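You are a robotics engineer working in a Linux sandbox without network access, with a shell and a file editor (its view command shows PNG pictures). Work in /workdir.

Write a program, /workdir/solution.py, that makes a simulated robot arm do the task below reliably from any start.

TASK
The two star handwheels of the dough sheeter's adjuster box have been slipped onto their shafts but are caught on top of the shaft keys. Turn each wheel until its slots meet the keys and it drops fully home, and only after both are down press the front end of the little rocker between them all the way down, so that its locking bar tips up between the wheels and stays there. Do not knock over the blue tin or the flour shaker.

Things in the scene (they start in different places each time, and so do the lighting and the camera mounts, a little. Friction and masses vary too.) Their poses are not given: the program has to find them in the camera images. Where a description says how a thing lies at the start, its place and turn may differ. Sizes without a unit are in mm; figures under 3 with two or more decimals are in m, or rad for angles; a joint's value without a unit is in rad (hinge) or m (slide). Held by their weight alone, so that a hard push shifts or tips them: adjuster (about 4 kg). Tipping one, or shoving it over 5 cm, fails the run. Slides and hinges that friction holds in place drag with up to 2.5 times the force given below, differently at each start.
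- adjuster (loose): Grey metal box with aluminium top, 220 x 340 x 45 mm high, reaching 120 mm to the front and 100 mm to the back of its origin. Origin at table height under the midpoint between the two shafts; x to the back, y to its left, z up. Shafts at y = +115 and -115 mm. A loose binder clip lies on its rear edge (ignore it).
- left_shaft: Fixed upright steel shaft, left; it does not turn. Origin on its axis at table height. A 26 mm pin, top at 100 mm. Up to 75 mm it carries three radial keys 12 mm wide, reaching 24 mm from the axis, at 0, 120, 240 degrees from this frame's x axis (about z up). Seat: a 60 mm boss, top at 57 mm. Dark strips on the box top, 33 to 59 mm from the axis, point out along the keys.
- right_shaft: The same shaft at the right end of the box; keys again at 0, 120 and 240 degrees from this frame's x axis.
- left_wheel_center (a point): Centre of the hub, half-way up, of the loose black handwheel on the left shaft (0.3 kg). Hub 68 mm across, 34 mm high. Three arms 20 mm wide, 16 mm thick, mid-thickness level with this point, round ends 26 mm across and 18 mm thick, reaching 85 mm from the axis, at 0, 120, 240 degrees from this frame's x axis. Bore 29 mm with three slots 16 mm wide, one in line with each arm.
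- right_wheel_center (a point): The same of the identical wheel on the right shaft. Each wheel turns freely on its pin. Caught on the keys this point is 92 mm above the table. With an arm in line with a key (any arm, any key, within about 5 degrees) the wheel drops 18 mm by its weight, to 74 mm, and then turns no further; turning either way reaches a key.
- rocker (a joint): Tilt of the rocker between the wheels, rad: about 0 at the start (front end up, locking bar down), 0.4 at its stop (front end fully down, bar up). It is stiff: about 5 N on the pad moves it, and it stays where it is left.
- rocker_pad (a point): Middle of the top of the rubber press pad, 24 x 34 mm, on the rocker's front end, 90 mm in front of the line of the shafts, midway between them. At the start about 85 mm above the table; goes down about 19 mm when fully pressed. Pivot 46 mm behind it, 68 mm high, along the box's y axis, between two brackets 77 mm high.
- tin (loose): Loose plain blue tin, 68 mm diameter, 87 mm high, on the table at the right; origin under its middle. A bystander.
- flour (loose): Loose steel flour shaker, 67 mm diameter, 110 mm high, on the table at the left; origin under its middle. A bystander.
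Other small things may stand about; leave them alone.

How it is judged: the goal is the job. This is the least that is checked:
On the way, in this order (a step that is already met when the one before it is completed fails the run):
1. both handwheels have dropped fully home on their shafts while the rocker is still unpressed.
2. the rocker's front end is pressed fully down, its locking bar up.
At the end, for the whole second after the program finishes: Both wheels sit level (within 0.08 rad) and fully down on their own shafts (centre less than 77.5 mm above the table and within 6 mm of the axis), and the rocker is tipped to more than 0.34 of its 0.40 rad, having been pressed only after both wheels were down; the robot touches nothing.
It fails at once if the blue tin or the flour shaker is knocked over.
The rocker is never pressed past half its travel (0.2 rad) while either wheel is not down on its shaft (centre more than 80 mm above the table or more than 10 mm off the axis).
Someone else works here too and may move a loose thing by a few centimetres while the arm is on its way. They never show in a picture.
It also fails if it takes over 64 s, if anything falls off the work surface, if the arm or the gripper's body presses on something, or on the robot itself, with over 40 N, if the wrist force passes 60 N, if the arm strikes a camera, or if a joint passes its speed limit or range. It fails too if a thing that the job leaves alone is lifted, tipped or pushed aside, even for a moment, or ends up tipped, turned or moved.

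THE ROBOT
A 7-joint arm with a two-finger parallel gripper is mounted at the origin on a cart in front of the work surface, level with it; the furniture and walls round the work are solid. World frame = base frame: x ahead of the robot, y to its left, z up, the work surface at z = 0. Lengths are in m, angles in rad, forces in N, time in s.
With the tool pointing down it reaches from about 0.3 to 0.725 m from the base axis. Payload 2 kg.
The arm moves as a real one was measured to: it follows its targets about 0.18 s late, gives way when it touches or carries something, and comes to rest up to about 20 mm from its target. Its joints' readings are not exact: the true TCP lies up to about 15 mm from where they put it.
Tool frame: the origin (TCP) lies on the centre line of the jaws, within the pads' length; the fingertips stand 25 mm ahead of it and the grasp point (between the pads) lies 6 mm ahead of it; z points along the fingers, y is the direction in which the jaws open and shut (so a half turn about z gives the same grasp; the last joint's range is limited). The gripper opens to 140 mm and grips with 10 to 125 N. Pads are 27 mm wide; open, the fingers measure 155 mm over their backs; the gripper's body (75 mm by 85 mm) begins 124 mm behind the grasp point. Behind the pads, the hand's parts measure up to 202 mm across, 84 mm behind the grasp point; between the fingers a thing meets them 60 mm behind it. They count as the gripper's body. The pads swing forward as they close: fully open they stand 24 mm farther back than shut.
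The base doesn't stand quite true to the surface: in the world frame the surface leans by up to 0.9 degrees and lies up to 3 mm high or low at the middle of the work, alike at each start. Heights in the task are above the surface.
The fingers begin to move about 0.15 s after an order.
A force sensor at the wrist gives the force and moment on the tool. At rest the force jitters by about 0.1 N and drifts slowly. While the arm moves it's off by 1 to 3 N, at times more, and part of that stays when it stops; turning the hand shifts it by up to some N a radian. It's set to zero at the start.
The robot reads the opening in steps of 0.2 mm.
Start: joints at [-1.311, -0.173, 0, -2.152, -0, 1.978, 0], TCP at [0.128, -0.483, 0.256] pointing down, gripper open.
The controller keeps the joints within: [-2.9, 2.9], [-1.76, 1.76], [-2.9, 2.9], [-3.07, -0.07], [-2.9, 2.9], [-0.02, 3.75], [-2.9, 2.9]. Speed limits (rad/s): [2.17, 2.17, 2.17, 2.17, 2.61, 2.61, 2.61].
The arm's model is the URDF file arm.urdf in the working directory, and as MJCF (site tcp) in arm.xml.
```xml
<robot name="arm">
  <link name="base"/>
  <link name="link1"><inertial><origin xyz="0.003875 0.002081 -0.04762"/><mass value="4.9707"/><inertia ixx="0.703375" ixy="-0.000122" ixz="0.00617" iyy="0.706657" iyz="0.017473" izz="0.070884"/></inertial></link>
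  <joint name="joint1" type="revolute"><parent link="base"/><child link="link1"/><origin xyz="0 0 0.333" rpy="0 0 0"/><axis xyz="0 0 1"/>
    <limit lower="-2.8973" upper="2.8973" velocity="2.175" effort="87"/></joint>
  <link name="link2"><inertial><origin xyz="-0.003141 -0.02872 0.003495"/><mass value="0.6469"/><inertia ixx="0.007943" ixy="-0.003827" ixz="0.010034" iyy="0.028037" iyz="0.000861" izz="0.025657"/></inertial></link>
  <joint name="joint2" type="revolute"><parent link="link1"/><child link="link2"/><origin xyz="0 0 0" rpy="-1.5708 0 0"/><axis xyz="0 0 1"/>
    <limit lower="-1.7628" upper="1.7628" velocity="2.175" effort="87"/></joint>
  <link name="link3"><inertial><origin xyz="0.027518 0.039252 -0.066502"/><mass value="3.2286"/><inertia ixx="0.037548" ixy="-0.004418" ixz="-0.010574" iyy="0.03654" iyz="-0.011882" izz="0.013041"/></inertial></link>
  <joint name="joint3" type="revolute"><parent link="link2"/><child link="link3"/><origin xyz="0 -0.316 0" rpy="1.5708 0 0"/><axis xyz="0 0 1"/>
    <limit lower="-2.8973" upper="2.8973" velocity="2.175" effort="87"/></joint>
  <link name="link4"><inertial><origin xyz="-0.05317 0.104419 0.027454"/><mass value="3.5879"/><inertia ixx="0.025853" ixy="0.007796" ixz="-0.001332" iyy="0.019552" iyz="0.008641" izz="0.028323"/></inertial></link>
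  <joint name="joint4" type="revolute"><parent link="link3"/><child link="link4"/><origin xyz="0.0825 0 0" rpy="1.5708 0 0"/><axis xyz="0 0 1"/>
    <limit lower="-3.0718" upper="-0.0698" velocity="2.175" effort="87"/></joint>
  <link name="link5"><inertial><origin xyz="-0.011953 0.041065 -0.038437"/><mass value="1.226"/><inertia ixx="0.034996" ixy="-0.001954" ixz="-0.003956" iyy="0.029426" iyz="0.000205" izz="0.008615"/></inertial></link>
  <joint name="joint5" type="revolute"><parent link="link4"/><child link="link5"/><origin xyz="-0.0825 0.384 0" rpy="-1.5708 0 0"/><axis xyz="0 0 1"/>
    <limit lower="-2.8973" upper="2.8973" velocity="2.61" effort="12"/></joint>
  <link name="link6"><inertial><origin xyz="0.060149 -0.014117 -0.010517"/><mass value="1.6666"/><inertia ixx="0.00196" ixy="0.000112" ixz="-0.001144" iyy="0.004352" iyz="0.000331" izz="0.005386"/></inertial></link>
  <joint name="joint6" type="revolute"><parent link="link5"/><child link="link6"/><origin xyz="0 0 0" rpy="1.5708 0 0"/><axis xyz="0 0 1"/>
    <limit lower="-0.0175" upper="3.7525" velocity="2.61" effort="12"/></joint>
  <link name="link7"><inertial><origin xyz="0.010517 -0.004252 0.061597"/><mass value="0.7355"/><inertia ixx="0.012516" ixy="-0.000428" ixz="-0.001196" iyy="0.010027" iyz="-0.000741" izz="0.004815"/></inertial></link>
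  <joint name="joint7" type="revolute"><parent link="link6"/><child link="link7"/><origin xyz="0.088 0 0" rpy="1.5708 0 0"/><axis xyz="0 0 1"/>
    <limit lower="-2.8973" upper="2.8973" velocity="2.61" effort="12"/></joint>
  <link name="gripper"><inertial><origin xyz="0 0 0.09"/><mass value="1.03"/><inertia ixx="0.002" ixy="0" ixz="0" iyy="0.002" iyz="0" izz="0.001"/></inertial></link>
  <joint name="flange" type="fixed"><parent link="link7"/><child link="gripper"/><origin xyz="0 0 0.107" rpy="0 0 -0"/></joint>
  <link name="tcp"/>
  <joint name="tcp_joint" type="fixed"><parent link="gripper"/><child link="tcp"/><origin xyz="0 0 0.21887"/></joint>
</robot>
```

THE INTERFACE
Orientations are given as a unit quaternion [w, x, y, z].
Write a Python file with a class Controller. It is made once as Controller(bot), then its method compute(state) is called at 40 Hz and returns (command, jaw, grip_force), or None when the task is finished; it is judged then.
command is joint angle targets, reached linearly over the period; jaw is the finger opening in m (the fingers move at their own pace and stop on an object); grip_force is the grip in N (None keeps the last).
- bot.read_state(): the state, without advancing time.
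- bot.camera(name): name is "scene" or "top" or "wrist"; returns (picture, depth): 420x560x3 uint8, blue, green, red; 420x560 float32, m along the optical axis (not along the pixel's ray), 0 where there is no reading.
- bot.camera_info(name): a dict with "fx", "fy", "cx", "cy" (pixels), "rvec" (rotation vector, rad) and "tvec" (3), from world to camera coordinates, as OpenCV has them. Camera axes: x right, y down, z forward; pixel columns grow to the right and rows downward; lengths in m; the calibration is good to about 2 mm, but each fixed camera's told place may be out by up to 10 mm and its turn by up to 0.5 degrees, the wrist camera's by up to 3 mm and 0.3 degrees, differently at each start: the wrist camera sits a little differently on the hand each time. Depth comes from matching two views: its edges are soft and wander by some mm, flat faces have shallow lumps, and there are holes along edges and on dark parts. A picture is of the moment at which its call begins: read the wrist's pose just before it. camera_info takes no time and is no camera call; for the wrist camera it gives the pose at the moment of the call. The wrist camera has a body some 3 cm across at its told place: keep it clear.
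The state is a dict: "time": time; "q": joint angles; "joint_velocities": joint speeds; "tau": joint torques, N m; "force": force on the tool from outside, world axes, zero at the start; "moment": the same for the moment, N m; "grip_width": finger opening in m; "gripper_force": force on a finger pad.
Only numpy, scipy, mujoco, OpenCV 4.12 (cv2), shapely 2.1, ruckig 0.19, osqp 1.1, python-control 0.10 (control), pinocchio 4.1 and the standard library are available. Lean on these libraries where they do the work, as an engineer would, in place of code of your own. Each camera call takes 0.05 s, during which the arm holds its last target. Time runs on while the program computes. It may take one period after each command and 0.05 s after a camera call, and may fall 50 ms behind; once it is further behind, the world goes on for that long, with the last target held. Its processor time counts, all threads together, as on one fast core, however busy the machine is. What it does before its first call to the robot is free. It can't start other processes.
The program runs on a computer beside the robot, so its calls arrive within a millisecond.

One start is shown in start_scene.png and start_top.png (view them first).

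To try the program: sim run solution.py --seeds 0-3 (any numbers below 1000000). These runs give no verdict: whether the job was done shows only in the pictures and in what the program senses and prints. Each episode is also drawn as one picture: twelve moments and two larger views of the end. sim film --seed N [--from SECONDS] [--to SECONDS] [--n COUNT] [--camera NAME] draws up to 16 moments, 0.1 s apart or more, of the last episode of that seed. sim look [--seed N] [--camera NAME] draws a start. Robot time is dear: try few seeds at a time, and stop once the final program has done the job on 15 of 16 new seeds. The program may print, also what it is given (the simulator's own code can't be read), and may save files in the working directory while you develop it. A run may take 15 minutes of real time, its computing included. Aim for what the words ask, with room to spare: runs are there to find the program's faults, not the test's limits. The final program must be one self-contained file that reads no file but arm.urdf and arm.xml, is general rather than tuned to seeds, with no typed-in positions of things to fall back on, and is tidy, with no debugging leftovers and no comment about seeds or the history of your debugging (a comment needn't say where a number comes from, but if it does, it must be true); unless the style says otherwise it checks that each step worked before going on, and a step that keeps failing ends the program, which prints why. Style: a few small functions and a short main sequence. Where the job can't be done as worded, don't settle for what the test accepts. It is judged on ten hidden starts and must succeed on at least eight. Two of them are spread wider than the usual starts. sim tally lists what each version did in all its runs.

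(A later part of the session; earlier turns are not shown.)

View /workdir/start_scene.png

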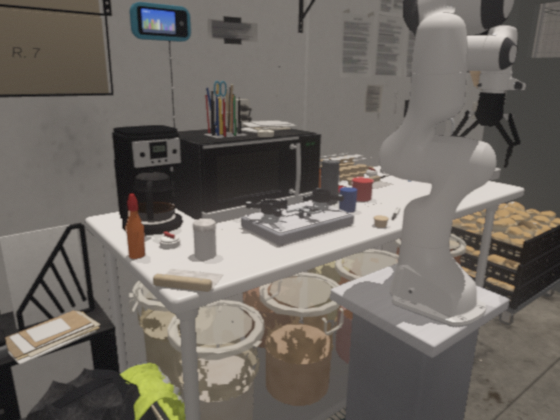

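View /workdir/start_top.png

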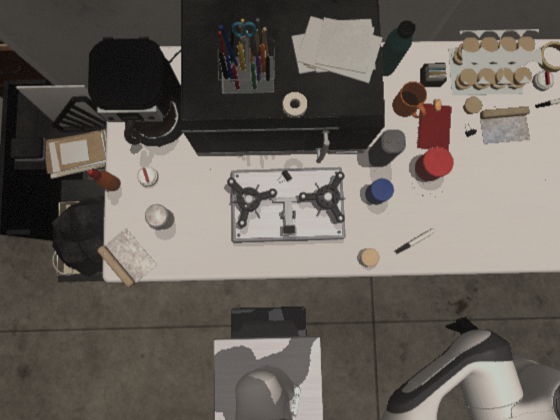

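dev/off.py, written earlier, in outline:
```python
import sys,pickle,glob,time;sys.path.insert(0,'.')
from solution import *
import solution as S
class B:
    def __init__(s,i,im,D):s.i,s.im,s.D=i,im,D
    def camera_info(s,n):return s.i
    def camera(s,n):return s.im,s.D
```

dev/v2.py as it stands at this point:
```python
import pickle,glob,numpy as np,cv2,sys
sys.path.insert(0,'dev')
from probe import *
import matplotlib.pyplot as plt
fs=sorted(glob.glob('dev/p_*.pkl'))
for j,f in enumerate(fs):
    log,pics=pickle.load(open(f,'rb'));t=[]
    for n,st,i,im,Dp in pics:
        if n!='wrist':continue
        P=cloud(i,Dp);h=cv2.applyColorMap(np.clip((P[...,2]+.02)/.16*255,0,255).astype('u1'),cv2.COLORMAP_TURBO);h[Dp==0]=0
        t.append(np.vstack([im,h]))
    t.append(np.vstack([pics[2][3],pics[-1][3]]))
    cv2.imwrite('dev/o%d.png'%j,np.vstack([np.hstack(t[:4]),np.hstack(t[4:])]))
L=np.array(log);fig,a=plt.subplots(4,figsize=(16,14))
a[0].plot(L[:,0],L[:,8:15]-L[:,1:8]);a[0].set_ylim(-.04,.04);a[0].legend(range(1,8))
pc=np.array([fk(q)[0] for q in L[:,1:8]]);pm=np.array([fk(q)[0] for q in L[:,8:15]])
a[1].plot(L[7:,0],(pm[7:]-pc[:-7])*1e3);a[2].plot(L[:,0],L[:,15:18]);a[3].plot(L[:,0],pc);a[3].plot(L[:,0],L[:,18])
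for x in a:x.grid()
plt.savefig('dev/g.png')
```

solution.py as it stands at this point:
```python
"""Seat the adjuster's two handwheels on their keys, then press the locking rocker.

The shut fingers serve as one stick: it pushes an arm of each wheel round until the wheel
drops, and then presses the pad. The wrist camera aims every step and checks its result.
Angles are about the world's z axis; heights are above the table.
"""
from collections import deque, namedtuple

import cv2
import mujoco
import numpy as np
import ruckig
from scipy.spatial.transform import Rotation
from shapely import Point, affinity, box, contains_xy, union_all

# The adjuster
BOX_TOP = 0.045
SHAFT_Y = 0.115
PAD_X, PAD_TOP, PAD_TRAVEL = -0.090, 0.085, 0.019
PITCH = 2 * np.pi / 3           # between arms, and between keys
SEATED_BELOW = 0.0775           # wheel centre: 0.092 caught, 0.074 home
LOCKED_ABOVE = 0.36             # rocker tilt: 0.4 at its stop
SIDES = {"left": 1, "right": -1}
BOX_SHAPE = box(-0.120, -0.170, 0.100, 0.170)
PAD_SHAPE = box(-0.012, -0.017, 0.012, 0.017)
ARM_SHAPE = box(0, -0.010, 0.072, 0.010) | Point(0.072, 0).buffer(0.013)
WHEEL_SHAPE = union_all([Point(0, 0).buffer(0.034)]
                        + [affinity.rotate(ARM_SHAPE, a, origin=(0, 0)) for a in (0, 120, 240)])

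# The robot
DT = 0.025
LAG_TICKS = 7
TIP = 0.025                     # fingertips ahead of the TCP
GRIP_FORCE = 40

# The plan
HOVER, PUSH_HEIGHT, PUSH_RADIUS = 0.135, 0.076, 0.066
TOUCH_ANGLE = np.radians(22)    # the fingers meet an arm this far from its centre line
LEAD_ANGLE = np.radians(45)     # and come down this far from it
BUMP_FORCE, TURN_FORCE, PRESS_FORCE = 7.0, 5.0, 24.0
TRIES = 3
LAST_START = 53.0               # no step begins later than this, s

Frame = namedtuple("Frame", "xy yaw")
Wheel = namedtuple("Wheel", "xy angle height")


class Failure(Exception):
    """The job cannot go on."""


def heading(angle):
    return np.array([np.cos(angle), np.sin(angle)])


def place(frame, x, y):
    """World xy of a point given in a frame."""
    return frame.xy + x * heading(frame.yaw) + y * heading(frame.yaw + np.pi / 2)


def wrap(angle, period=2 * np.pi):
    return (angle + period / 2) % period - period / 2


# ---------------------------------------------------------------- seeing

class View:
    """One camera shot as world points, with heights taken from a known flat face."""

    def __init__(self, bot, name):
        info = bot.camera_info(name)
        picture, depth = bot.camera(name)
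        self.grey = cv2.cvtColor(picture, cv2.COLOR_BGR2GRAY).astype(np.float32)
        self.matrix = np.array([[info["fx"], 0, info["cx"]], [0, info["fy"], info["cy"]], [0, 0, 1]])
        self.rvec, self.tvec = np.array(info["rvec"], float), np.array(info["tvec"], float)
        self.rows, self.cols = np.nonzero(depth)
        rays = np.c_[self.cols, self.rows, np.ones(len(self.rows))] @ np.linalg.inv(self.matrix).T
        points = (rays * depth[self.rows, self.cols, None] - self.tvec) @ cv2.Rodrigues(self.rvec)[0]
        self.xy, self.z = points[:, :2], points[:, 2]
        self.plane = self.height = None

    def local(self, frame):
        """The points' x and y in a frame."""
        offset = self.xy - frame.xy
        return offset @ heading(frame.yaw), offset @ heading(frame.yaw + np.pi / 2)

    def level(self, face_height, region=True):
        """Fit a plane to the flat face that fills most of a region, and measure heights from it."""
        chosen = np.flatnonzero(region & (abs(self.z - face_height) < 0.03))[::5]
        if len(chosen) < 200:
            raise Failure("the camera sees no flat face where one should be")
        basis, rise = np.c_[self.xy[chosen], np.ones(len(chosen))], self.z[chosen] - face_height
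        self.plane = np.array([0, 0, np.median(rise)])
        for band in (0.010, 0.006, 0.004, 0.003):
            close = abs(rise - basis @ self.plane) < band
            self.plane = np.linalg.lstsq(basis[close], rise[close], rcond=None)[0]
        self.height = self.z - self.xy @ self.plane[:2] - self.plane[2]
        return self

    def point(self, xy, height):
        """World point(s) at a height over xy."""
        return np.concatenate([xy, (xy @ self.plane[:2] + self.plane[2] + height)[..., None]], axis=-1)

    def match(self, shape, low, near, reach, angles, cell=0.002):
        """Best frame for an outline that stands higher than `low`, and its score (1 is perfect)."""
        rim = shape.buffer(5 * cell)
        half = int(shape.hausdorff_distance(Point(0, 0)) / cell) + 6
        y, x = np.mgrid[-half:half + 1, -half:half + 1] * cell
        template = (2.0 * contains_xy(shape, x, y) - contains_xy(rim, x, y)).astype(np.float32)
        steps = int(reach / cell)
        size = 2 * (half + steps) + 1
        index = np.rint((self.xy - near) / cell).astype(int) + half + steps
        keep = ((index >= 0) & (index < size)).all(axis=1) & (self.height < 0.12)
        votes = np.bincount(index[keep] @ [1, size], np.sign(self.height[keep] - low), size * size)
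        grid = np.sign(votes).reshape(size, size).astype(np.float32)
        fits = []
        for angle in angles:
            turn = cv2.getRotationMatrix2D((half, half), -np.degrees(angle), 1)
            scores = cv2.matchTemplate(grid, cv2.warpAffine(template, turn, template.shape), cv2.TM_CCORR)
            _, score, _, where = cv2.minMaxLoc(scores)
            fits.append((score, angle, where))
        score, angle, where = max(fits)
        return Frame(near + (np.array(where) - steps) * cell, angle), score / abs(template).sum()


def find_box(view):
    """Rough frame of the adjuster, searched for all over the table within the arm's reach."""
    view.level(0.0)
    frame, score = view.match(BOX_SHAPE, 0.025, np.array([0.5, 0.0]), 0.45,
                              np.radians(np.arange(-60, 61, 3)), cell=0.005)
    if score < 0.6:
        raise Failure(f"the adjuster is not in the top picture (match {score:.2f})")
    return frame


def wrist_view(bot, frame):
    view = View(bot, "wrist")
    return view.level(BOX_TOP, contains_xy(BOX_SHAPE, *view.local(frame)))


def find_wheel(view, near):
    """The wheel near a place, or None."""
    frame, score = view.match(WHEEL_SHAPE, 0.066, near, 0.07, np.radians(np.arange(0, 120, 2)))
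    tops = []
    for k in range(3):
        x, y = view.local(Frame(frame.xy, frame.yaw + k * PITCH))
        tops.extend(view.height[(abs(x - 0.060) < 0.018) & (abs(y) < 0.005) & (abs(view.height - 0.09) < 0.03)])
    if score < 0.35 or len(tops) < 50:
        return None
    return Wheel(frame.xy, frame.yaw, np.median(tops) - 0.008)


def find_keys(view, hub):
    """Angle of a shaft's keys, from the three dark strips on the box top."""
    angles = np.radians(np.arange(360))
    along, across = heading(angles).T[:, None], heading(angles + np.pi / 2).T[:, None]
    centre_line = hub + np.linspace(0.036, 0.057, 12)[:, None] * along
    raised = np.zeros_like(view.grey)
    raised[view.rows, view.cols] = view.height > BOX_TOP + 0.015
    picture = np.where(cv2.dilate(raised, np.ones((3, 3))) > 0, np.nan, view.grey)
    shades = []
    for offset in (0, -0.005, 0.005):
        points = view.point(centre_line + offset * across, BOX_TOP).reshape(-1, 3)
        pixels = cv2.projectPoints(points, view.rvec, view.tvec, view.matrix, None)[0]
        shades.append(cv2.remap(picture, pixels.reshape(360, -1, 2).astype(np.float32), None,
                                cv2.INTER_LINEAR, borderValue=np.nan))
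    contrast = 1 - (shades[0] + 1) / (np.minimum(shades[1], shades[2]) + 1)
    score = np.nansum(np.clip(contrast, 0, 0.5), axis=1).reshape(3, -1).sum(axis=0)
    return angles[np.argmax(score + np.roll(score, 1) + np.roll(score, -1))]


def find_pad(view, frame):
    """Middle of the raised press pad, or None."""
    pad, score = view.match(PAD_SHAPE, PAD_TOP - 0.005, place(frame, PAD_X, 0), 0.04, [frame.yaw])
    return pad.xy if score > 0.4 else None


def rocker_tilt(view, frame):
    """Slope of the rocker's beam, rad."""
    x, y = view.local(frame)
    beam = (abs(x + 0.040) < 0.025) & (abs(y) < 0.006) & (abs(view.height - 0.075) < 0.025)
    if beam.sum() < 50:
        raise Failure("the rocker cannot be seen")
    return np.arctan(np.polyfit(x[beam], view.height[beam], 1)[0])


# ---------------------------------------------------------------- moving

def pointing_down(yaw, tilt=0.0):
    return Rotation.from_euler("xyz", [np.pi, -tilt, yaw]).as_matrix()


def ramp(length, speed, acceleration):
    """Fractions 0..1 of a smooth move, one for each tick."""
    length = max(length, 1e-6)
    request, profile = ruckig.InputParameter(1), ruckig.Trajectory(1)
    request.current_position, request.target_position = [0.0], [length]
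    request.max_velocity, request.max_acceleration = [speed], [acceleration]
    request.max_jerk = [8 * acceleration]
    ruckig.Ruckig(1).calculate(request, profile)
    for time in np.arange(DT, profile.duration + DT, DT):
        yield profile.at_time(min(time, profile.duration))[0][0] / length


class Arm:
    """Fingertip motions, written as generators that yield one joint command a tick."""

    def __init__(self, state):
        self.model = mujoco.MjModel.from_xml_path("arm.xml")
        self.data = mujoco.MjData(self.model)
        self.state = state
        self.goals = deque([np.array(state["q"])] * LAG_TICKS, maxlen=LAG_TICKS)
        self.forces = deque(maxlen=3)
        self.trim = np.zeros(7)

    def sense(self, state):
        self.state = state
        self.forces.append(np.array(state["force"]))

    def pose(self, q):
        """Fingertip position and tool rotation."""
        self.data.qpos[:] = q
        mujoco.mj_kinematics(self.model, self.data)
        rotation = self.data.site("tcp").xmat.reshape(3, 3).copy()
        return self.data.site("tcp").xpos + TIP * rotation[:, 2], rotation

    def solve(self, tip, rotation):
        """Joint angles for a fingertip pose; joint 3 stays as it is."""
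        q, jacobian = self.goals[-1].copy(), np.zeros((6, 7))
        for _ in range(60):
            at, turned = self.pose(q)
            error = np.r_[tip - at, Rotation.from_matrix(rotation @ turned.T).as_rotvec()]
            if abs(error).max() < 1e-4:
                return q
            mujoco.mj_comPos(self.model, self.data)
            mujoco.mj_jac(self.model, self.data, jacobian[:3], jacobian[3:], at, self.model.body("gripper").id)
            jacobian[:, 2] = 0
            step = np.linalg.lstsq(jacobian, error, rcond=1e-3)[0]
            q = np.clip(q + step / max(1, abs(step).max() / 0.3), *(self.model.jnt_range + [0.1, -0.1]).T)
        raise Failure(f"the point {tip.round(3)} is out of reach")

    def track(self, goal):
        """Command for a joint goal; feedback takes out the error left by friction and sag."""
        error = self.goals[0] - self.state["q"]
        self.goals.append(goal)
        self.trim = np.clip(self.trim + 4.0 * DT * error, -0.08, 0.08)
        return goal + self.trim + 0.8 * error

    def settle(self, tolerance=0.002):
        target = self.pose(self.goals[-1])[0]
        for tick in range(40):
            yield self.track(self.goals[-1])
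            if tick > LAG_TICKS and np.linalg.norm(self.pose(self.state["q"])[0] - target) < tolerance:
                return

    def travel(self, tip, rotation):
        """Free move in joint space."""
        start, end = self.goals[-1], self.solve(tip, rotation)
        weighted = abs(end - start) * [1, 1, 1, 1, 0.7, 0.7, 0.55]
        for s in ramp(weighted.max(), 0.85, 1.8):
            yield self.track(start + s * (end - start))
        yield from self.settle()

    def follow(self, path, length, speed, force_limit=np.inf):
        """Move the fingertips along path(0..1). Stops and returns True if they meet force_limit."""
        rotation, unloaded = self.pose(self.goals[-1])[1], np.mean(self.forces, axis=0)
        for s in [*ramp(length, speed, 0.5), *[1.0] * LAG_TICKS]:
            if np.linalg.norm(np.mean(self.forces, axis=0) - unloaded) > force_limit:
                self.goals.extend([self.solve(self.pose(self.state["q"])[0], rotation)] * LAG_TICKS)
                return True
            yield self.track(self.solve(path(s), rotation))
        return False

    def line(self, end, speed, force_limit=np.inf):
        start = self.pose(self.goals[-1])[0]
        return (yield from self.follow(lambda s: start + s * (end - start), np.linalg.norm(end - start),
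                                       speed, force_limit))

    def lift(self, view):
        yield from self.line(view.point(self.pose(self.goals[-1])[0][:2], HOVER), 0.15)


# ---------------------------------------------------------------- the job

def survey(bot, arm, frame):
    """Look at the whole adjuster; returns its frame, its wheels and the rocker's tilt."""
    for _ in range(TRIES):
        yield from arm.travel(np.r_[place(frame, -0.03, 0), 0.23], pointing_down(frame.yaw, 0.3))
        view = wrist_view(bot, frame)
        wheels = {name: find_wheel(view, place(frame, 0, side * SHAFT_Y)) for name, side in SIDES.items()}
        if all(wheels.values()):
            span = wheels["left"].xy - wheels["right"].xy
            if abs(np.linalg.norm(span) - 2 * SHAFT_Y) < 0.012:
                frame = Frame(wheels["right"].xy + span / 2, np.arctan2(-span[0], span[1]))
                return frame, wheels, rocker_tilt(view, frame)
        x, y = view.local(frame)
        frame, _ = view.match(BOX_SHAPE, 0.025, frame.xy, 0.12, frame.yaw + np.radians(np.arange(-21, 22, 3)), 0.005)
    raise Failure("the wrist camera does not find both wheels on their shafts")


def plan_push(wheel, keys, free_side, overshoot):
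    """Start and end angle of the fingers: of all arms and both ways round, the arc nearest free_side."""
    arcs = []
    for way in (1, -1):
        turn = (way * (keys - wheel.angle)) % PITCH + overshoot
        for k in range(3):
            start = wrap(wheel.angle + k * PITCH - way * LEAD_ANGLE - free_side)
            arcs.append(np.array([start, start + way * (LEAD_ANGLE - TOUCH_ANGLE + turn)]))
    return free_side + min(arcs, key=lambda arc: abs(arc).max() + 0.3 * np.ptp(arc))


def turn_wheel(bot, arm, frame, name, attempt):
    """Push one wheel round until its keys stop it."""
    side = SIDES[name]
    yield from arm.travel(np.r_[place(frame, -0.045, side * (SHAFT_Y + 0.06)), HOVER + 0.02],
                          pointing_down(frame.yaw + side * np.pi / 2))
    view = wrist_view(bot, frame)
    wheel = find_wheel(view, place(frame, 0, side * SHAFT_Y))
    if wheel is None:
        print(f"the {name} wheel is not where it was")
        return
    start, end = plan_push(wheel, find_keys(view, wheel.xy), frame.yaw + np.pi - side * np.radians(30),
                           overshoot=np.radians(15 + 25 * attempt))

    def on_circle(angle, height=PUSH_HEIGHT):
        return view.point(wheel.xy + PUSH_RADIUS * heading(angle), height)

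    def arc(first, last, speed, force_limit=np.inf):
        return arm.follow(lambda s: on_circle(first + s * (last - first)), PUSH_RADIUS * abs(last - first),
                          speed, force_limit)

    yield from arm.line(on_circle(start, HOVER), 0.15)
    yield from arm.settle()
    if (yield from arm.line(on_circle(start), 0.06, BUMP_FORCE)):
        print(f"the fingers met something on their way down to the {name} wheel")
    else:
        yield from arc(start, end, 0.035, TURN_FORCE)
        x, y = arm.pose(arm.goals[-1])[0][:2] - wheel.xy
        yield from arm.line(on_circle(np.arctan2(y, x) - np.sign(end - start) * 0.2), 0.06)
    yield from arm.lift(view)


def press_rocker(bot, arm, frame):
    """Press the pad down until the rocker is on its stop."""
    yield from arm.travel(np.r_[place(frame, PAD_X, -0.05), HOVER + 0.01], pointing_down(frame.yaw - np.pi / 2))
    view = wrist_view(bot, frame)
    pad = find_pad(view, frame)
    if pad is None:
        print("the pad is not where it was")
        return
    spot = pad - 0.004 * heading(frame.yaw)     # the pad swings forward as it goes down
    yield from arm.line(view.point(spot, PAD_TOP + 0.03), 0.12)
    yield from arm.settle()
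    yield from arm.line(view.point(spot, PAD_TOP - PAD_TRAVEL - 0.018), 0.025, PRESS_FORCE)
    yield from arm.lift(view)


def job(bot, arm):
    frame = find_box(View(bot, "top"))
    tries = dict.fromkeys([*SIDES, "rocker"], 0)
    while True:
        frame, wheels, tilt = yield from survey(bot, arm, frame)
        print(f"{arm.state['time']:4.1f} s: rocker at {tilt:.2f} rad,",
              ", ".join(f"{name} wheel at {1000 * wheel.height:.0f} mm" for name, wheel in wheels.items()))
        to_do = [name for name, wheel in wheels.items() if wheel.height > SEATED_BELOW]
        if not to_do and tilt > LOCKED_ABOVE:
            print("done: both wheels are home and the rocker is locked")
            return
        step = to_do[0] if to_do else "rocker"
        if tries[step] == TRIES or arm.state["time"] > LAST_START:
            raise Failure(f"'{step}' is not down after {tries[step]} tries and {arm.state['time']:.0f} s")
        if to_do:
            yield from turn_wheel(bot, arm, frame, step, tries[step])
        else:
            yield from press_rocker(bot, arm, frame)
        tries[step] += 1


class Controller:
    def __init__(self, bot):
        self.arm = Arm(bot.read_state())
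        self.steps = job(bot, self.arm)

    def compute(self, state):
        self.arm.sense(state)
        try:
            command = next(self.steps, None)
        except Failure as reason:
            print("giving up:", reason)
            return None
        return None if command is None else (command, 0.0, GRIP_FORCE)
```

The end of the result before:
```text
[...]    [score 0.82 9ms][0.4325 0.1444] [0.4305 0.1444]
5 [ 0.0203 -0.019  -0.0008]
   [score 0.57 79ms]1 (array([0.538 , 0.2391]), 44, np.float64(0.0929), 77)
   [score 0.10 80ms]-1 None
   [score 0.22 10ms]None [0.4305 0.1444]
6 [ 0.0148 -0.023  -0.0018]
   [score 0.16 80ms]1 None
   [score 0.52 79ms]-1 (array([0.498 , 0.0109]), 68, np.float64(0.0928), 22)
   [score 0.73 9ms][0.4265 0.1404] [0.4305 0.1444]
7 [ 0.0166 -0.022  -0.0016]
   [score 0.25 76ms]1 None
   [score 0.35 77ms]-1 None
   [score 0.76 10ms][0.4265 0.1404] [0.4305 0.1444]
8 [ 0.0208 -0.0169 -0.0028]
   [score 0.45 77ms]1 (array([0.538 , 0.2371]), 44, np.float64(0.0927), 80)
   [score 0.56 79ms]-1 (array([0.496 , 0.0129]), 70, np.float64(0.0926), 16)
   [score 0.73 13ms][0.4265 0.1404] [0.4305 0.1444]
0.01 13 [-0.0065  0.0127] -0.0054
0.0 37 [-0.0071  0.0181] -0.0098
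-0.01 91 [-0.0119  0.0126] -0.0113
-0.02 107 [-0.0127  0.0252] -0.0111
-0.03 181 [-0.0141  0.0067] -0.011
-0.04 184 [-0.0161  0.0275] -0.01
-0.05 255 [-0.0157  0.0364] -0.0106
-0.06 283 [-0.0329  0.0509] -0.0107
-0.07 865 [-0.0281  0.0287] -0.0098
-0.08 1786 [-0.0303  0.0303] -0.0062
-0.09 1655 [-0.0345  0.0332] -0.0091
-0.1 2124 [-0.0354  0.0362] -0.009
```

```bash
cd /workdir; cat > dev/off2.py <<'E'
import sys;sys.path.insert(0,'dev')
from off import *
import matplotlib.pyplot as plt
fig,ax=plt.subplots(3,3,figsize=(21,18))
for r,f in enumerate(sorted(glob.glob('dev/p_*.pkl'))):
    log,pics=pickle.load(open(f,'rb'));fr=find_box(View(B(*pics[0][2:]),''))
    for c,(j,sd) in enumerate([(1,1),(1,-1),(6,-1)]):
        v=wrist_view(B(*pics[j][2:]),fr);w=find_wheel(v,place(fr,0,sd*.115))
        k=(abs(v.xy-w.xy).max(1)<.11)&(v.height<.12)
        a=ax[r,c];a.scatter(*v.xy[k].T,c=v.height[k],s=5,cmap='turbo',vmin=.03,vmax=.11)
        s=affinity.translate(affinity.rotate(WHEEL_SHAPE,w.angle,origin=(0,0),use_radians=True),*w.xy);a.plot(*s.exterior.xy,'k');a.set_aspect(1)
plt.tight_layout();plt.savefig('dev/g.png',dpi=75)
E
python dev/off2.py >/dev/null
```

View /workdir/dev/g.png

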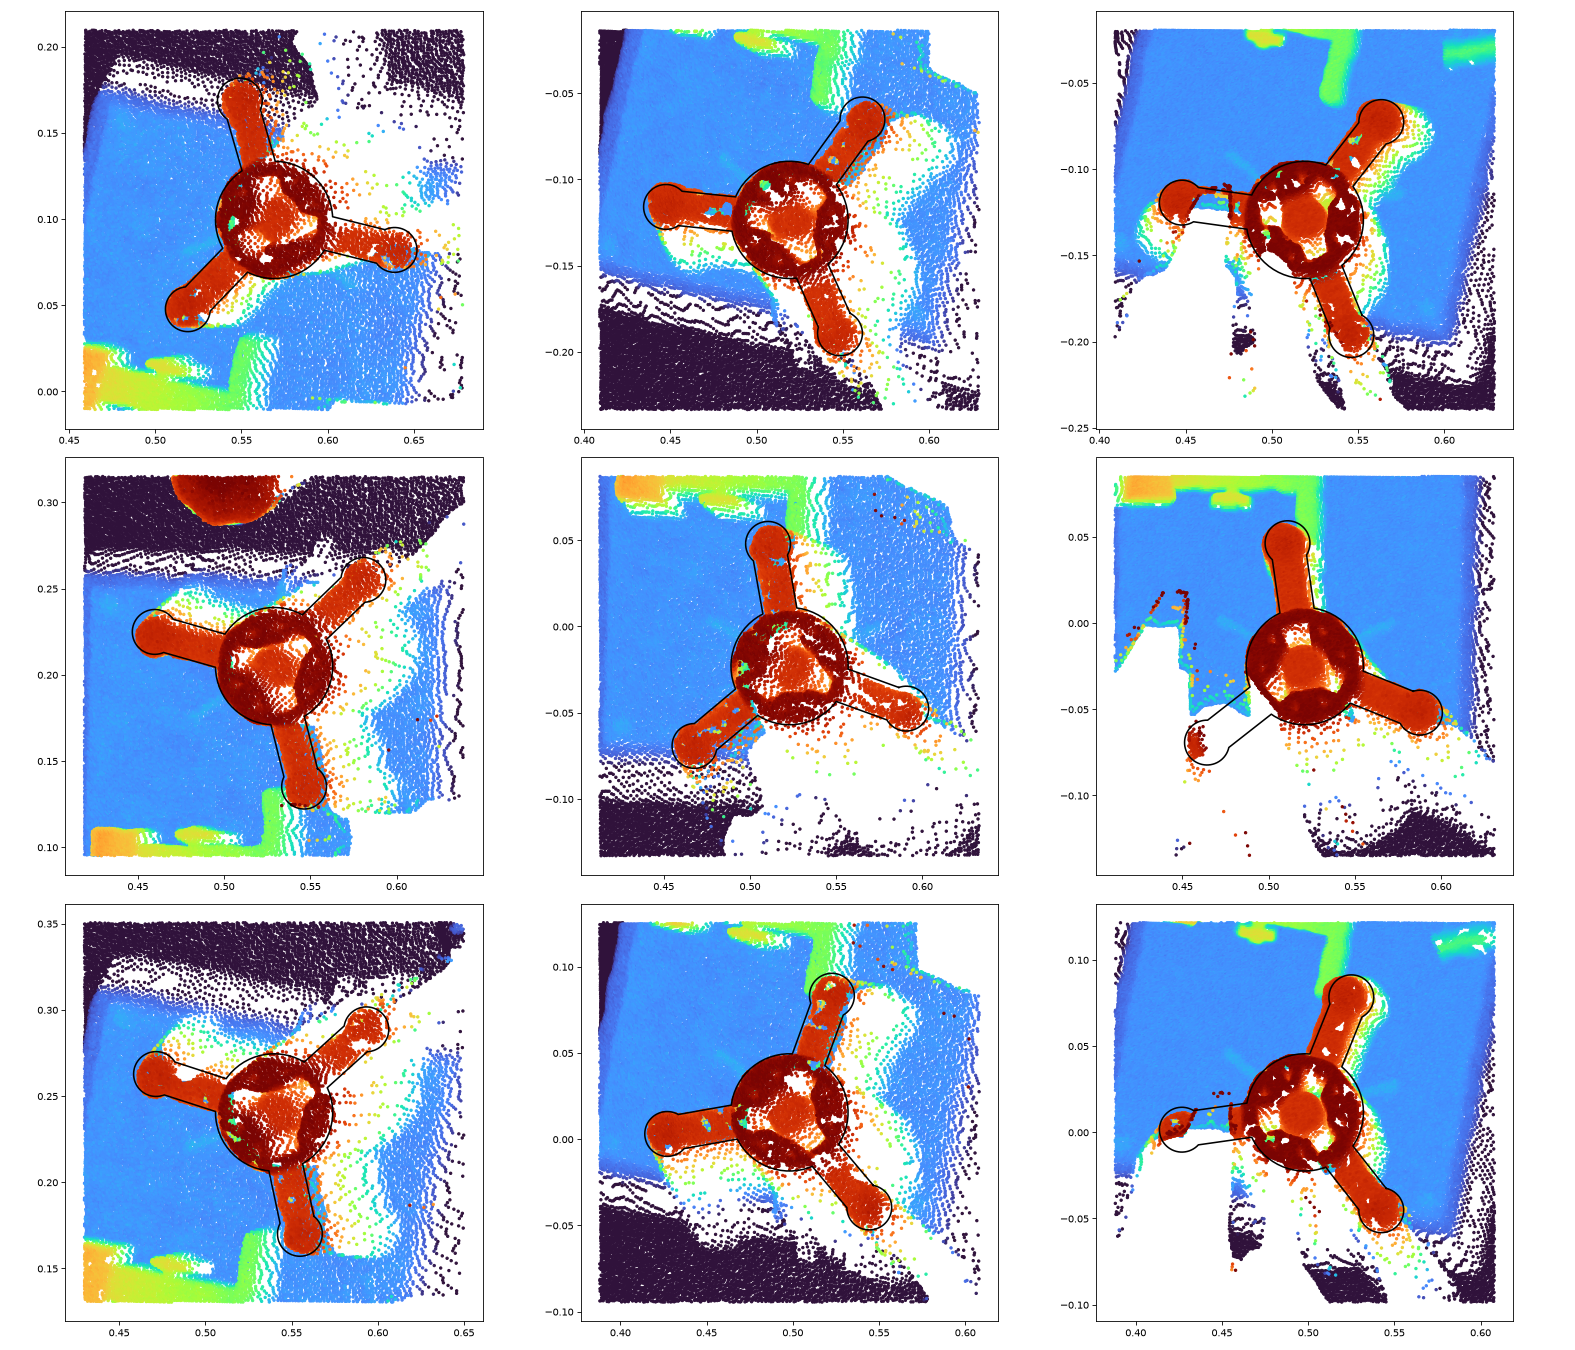

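```bash
cd /workdir; cat > dev/ed.py <<'E'
s=open('solution.py').read()
def rep(a,b):
    global s
    assert s.count(a)==1,a
    s=s.replace(a,b)
def between(a,b,new):
    global s
    i=s.index(a);j=s.index(b,i);s=s[:i]+new+s[j:]
rep('from scipy.spatial.transform','from scipy.spatial import KDTree\nfrom scipy.spatial.transform')
rep('Wheel = namedtuple("Wheel", "xy angle height")','Wheel = namedtuple("Wheel", "xy yaw height")\nScene = namedtuple("Scene", "view frame wheels")')
rep('np.sign(self.height[keep] - low)','np.where(self.height[keep] > low, 2.0, -1.0)')
rep('score < 0.35 or','score < 0.3 or')
between('def rocker_tilt','# ---------------------------------------------------------------- moving','''def find_neighbours(view, frame, wheel):
    """xy of tall things that stand beside the box, near a wheel."""
    tall = (view.height > 0.06) & (view.height < 0.2) & (np.linalg.norm(view.xy - wheel.xy, axis=1) < 0.14)
    tall &= ~contains_xy(BOX_SHAPE, *view.local(frame)) & ~contains_xy(WHEEL_SHAPE.buffer(0.01), *view.local(wheel))
    points = view.xy[tall]
    solid = KDTree(points).query_ball_point(points, 0.003, return_length=True) > 12   # not a soft depth edge
    return points[solid]


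def rocker_slope(scene):
    """Slope of the line from the pad to the locking bar, rad."""
    x, y = scene.view.local(scene.frame)
    on_rocker = (abs(y) < 0.008) & (abs(scene.view.height - 0.075) < 0.02)
    ends = []
    for end_x in (PAD_X, -0.005):
        patch = on_rocker & (abs(x - end_x) < 0.006)
        if patch.sum() < 10:
            raise Failure("the rocker cannot be seen")
        ends.append(np.median([x[patch], scene.view.height[patch]], axis=1))
    run, rise = ends[1] - ends[0]
    return np.arctan2(rise, run)


''')
rep('"""Look at the whole adjuster; returns its frame, its wheels and the rocker\'s tilt."""','"""Look at the whole adjuster from above its last known frame."""')
rep('return frame, wheels, rocker_tilt(view, frame)\n        x, y = view.local(frame)\n','return Scene(view, frame, wheels)\n')
between('def plan_push','    def on_circle','''def plan_push(wheel, keys, neighbours, free_side, overshoot):
    """Start and end angle of the fingers on their circle round the hub.

    Of all arms and both ways round, take a short arc near free_side that keeps
    the fingers, and the wheel's own arms, away from its neighbours.
    """
    tree, arms = KDTree(neighbours), wheel.yaw + PITCH * np.arange(3)

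    def crowding(radius, angles, room):
        return max(0.0, room - tree.query(wheel.xy + radius * heading(angles.ravel()).T)[0].min())

    plans = []
    for way in (1, -1):
        turn = (way * (keys - wheel.yaw)) % PITCH
        arms_crowding = crowding(0.072, np.linspace(arms, arms + way * turn, 20), 0.025)
        for start in wrap(arms - way * LEAD_ANGLE - free_side):
            arc = np.linspace(start, start + way * (LEAD_ANGLE - TOUCH_ANGLE + turn + overshoot), 20)
            cost = abs(arc).max() + 0.3 * np.ptp(arc)
            cost += 150 * (arms_crowding + crowding(PUSH_RADIUS, free_side + arc, 0.035))
            plans.append((cost, free_side + arc[0], free_side + arc[-1]))
    return min(plans)[1:]


def turn_wheel(bot, arm, scene, name, attempt):
    """Push one wheel round until its keys stop it."""
    side, frame = SIDES[name], scene.frame
    neighbours = find_neighbours(scene.view, frame, scene.wheels[name])
    yield from arm.travel(scene.view.point(place(frame, -0.045, side * (SHAFT_Y + 0.06)), HOVER + 0.02),
                          pointing_down(frame.yaw + side * np.pi / 2))
    view = wrist_view(bot, frame)
    wheel = find_wheel(view, scene.wheels[name].xy)
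    if wheel is None:
        print(f"the {name} wheel is not where it was")
        return
    start, end = plan_push(wheel, find_keys(view, wheel.xy), neighbours,
                           free_side=frame.yaw + np.pi - side * np.radians(25),
                           overshoot=np.radians(15 + 25 * attempt))

''')
between('    def arc(first','    yield from arm.line(on_circle(start, HOVER)','')
rep('yield from arc(start, end, 0.035, TURN_FORCE)','yield from arm.follow(lambda s: on_circle(start + s * (end - start)), PUSH_RADIUS * abs(end - start),\n                              0.035, TURN_FORCE)')
rep('def press_rocker(bot, arm, frame):','def press_rocker(bot, arm, scene):')
rep('''    yield from arm.travel(np.r_[place(frame, PAD_X, -0.05), HOVER + 0.01], pointing_down(frame.yaw - np.pi / 2))
''','''    frame = scene.frame
    yield from arm.travel(scene.view.point(place(frame, PAD_X, -0.06), HOVER + 0.01),
                          pointing_down(frame.yaw - np.pi / 2))
''')
between('def job','class Controller','''def job(bot, arm):
    scene = yield from survey(bot, arm, find_box(View(bot, "top")))
    unpressed_slope = rocker_slope(scene)
    tries = dict.fromkeys([*SIDES, "rocker"], 0)
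    while True:
        tilt = rocker_slope(scene) - unpressed_slope
        print(f"{arm.state['time']:4.1f} s: rocker at {tilt:.2f} rad,",
              ", ".join(f"{name} wheel at {1000 * wheel.height:.1f} mm" for name, wheel in scene.wheels.items()))
        caught = [name for name, wheel in scene.wheels.items() if wheel.height > SEATED_BELOW]
        if not caught and tilt > LOCKED_ABOVE:
            print("done: both wheels are home and the rocker is locked")
            return
        step = caught[0] if caught else "rocker"
        if tries[step] == TRIES or arm.state["time"] > LAST_START:
            raise Failure(f"'{step}' is not down after {tries[step]} tries and {arm.state['time']:.0f} s")
        if caught:
            yield from turn_wheel(bot, arm, scene, step, tries[step])
        else:
            yield from press_rocker(bot, arm, scene)
        tries[step] += 1
        scene = yield from survey(bot, arm, scene.frame)


''')
open('solution.py','w').write(s)
E
python dev/ed.py
cat > dev/tail.py <<'E'

import pickle,time as _t
np.set_printoptions(precision=4,suppress=True)
_L=[];_P=[];_om=View.match
def _m(s,*a,**k):
    r=_om(s,*a,**k);print('    match',r[0].xy,round(np.degrees(r[0].yaw)),'%.2f'%r[1]);return r
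View.match=_m
_pp=plan_push
def plan_push(w,k,n,**kw):
    r=_pp(w,k,n,**kw);print('    plan arm %.0f key %.0f'%(np.degrees(w.yaw),np.degrees(k)),np.degrees(r).round(),'nb',len(n),len(n) and np.linalg.norm(n-w.xy,axis=1).min().round(3));return r
_of=Arm.follow
def _f(s,p,l,v,f=np.inf):
    r=yield from _of(s,p,l,v,f)
    if f<99: print('    follow t=%.1f lim %.0f hit %s left'%(s.state['time'],f,r),((p(1)-s.pose(s.state['q'])[0])*1e3).round(1))
    return r
Arm.follow=_f
class _B:
    def __init__(s,b):s.b=b;s.read_state=b.read_state;s.camera_info=b.camera_info
    def camera(s,n):
        st=s.b.read_state();i=s.b.camera_info(n);r=s.b.camera(n);_P.append((n,st,i)+tuple(r));return r
_C=Controller
class Controller(_C):
    def __init__(s,b):_C.__init__(s,_B(b))
    def compute(s,st):
        r=_C.compute(s,st)
        if r is None:
            f='dev/r_%d.pkl'%(_t.time()*1000%1e9);pickle.dump((_L,_P),open(f,'wb'));print(f)
        else:_L.append(np.r_[st['time'],s.arm.pose(s.arm.goals[0])[0],s.arm.pose(st['q'])[0],st['force']])
        return r
E
cat > dev/pl.py <<'E'
import sys,pickle,numpy as np,cv2,matplotlib.pyplot as plt
log,pics=pickle.load(open(sys.argv[1],'rb'));L=np.array(log)
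fig,a=plt.subplots(3,figsize=(20,12));a[0].plot(L[:,0],L[:,4:7]);a[1].plot(L[:,0],(L[:,4:7]-L[:,1:4])*1e3);a[1].set_ylim(-12,12);a[2].plot(L[:,0],L[:,7:10])
for x in a:x.grid()
plt.tight_layout();plt.savefig('dev/g.png',dpi=90)
t=[p[3] for p in pics];t+=[t[0]*0]*(-len(t)%4);cv2.imwrite('dev/o.png',np.vstack([np.hstack(t[i:i+4]) for i in range(0,len(t),4)]))
E
cat solution.py dev/tail.py > dev/dbg.py; sim run dev/dbg.py --seeds 0-1
```

```text
seed 0: ran (43.23 s, 1.01 s of it while the program computed)
  peaks (forces smoothed over 0.04 s; joint_speed as a share of its limit): {'wrist_N': 28.83, 'joint_speed': 0.63}
  printed:
        match [0.52 0.13] -12 0.88
        match [0.5419 0.2405] 42 0.56
        match [0.4981 0.0155] 70 0.52
     3.6 s: rocker at 0.00 rad, left wheel at 92.7 mm, right wheel at 92.4 mm
        match [0.5399 0.2445] 42 0.62
        plan arm 42 key 81 [117. 194.] nb 0 0
        follow t=8.9 lim 7 hit False left [0.8 0.7 5.3]
        follow t=11.5 lim 5 hit True left [  1.7 -11.1  -0.1]
        match [0.542  0.2389] 84 0.64
        match [0.498  0.0171] 70 0.53
    15.6 s: rocker at 0.00 rad, left wheel at 74.8 mm, right wheel at 92.5 mm
        match [0.496  0.0071] 70 0.59
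        plan arm 70 key 19 [235. 146.] nb 0 0
        follow t=20.5 lim 7 hit False left [ 2.1 -0.1  2.8]
        follow t=23.6 lim 5 hit True left [ 3.6  3.9 -0.2]
        match [0.5424 0.2408] 84 0.68
        match [0.4996 0.0152] 14 0.67
    27.0 s: rocker at -0.00 rad, left wheel at 75.0 mm, right wheel at 74.8 mm
        match [0.4266 0.1408] -11 0.75
        follow t=34.1 lim 24 hit True left [  2.   -0.3 -18.8]
        match [0.5424 0.239 ] 84 0.66
        match [0.4996 0.015 ] 14 0.66
    37.0 s: rocker at 0.36 rad, left wheel at 74.9 mm, right wheel at 74.8 mm
        match [0.4266 0.1399] -11 0.36
    the pad is not where it was
        match [0.5426 0.24  ] 84 0.66
        match [0.4994 0.016 ] 14 0.67
    41.8 s: rocker at 0.36 rad, left wheel at 74.9 mm, right wheel at 74.9 mm
    done: both wheels are home and the rocker is locked
    dev/r_220307206.pkl
seed 1: ran (39.56 s, 0.68 s of it while the program computed)
  peaks (forces smoothed over 0.04 s; joint_speed as a share of its limit): {'wrist_N': 29.92, 'joint_speed': 0.63}
  printed:
        match [0.515 0.11 ] 0 0.90
        match [0.529 0.203] 44 0.58
        match [ 0.523 -0.023] 100 0.53
     3.5 s: rocker at 0.00 rad, left wheel at 92.3 mm, right wheel at 92.2 mm
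        match [0.531 0.209] 44 0.62
        plan arm 44 key 89 [239. 322.] nb 3488 0.081
        follow t=9.8 lim 7 hit False left [1.7 0.4 5.9]
        follow t=12.6 lim 5 hit True left [ 8.  10.2  0.7]
        match [0.5311 0.203 ] 94 0.69
        match [ 0.5229 -0.025 ] 98 0.57
    16.6 s: rocker at 0.00 rad, left wheel at 74.7 mm, right wheel at 92.2 mm
        match [ 0.5209 -0.029 ] 98 0.63
        plan arm 98 key 29 [173. 262.] nb 0 0
        follow t=22.4 lim 7 hit False left [ 1.6 -0.2  5.2]
        follow t=25.7 lim 5 hit False left [4.2 0.  0.4]
        match [0.5311 0.2019] 94 0.70
        match [ 0.5229 -0.0259] 34 0.67
    29.3 s: rocker at 0.00 rad, left wheel at 74.7 mm, right wheel at 74.4 mm
        match [0.4331 0.0892] -2 0.71
        follow t=35.2 lim 24 hit True left [  2.1  -0.8 -18. ]
        match [0.5311 0.2029] 94 0.70
        match [ 0.5249 -0.0249] 34 0.68
    38.1 s: rocker at 0.37 rad, left wheel at 74.6 mm, right wheel at 74.6 mm
    done: both wheels are home and the rocker is locked
    dev/r_220299840.pkl
seed 0 drawn, picture: /workdir/pics/film_11_0.png
seed 1 drawn, picture: /workdir/pics/film_11_1.png
2 run
```

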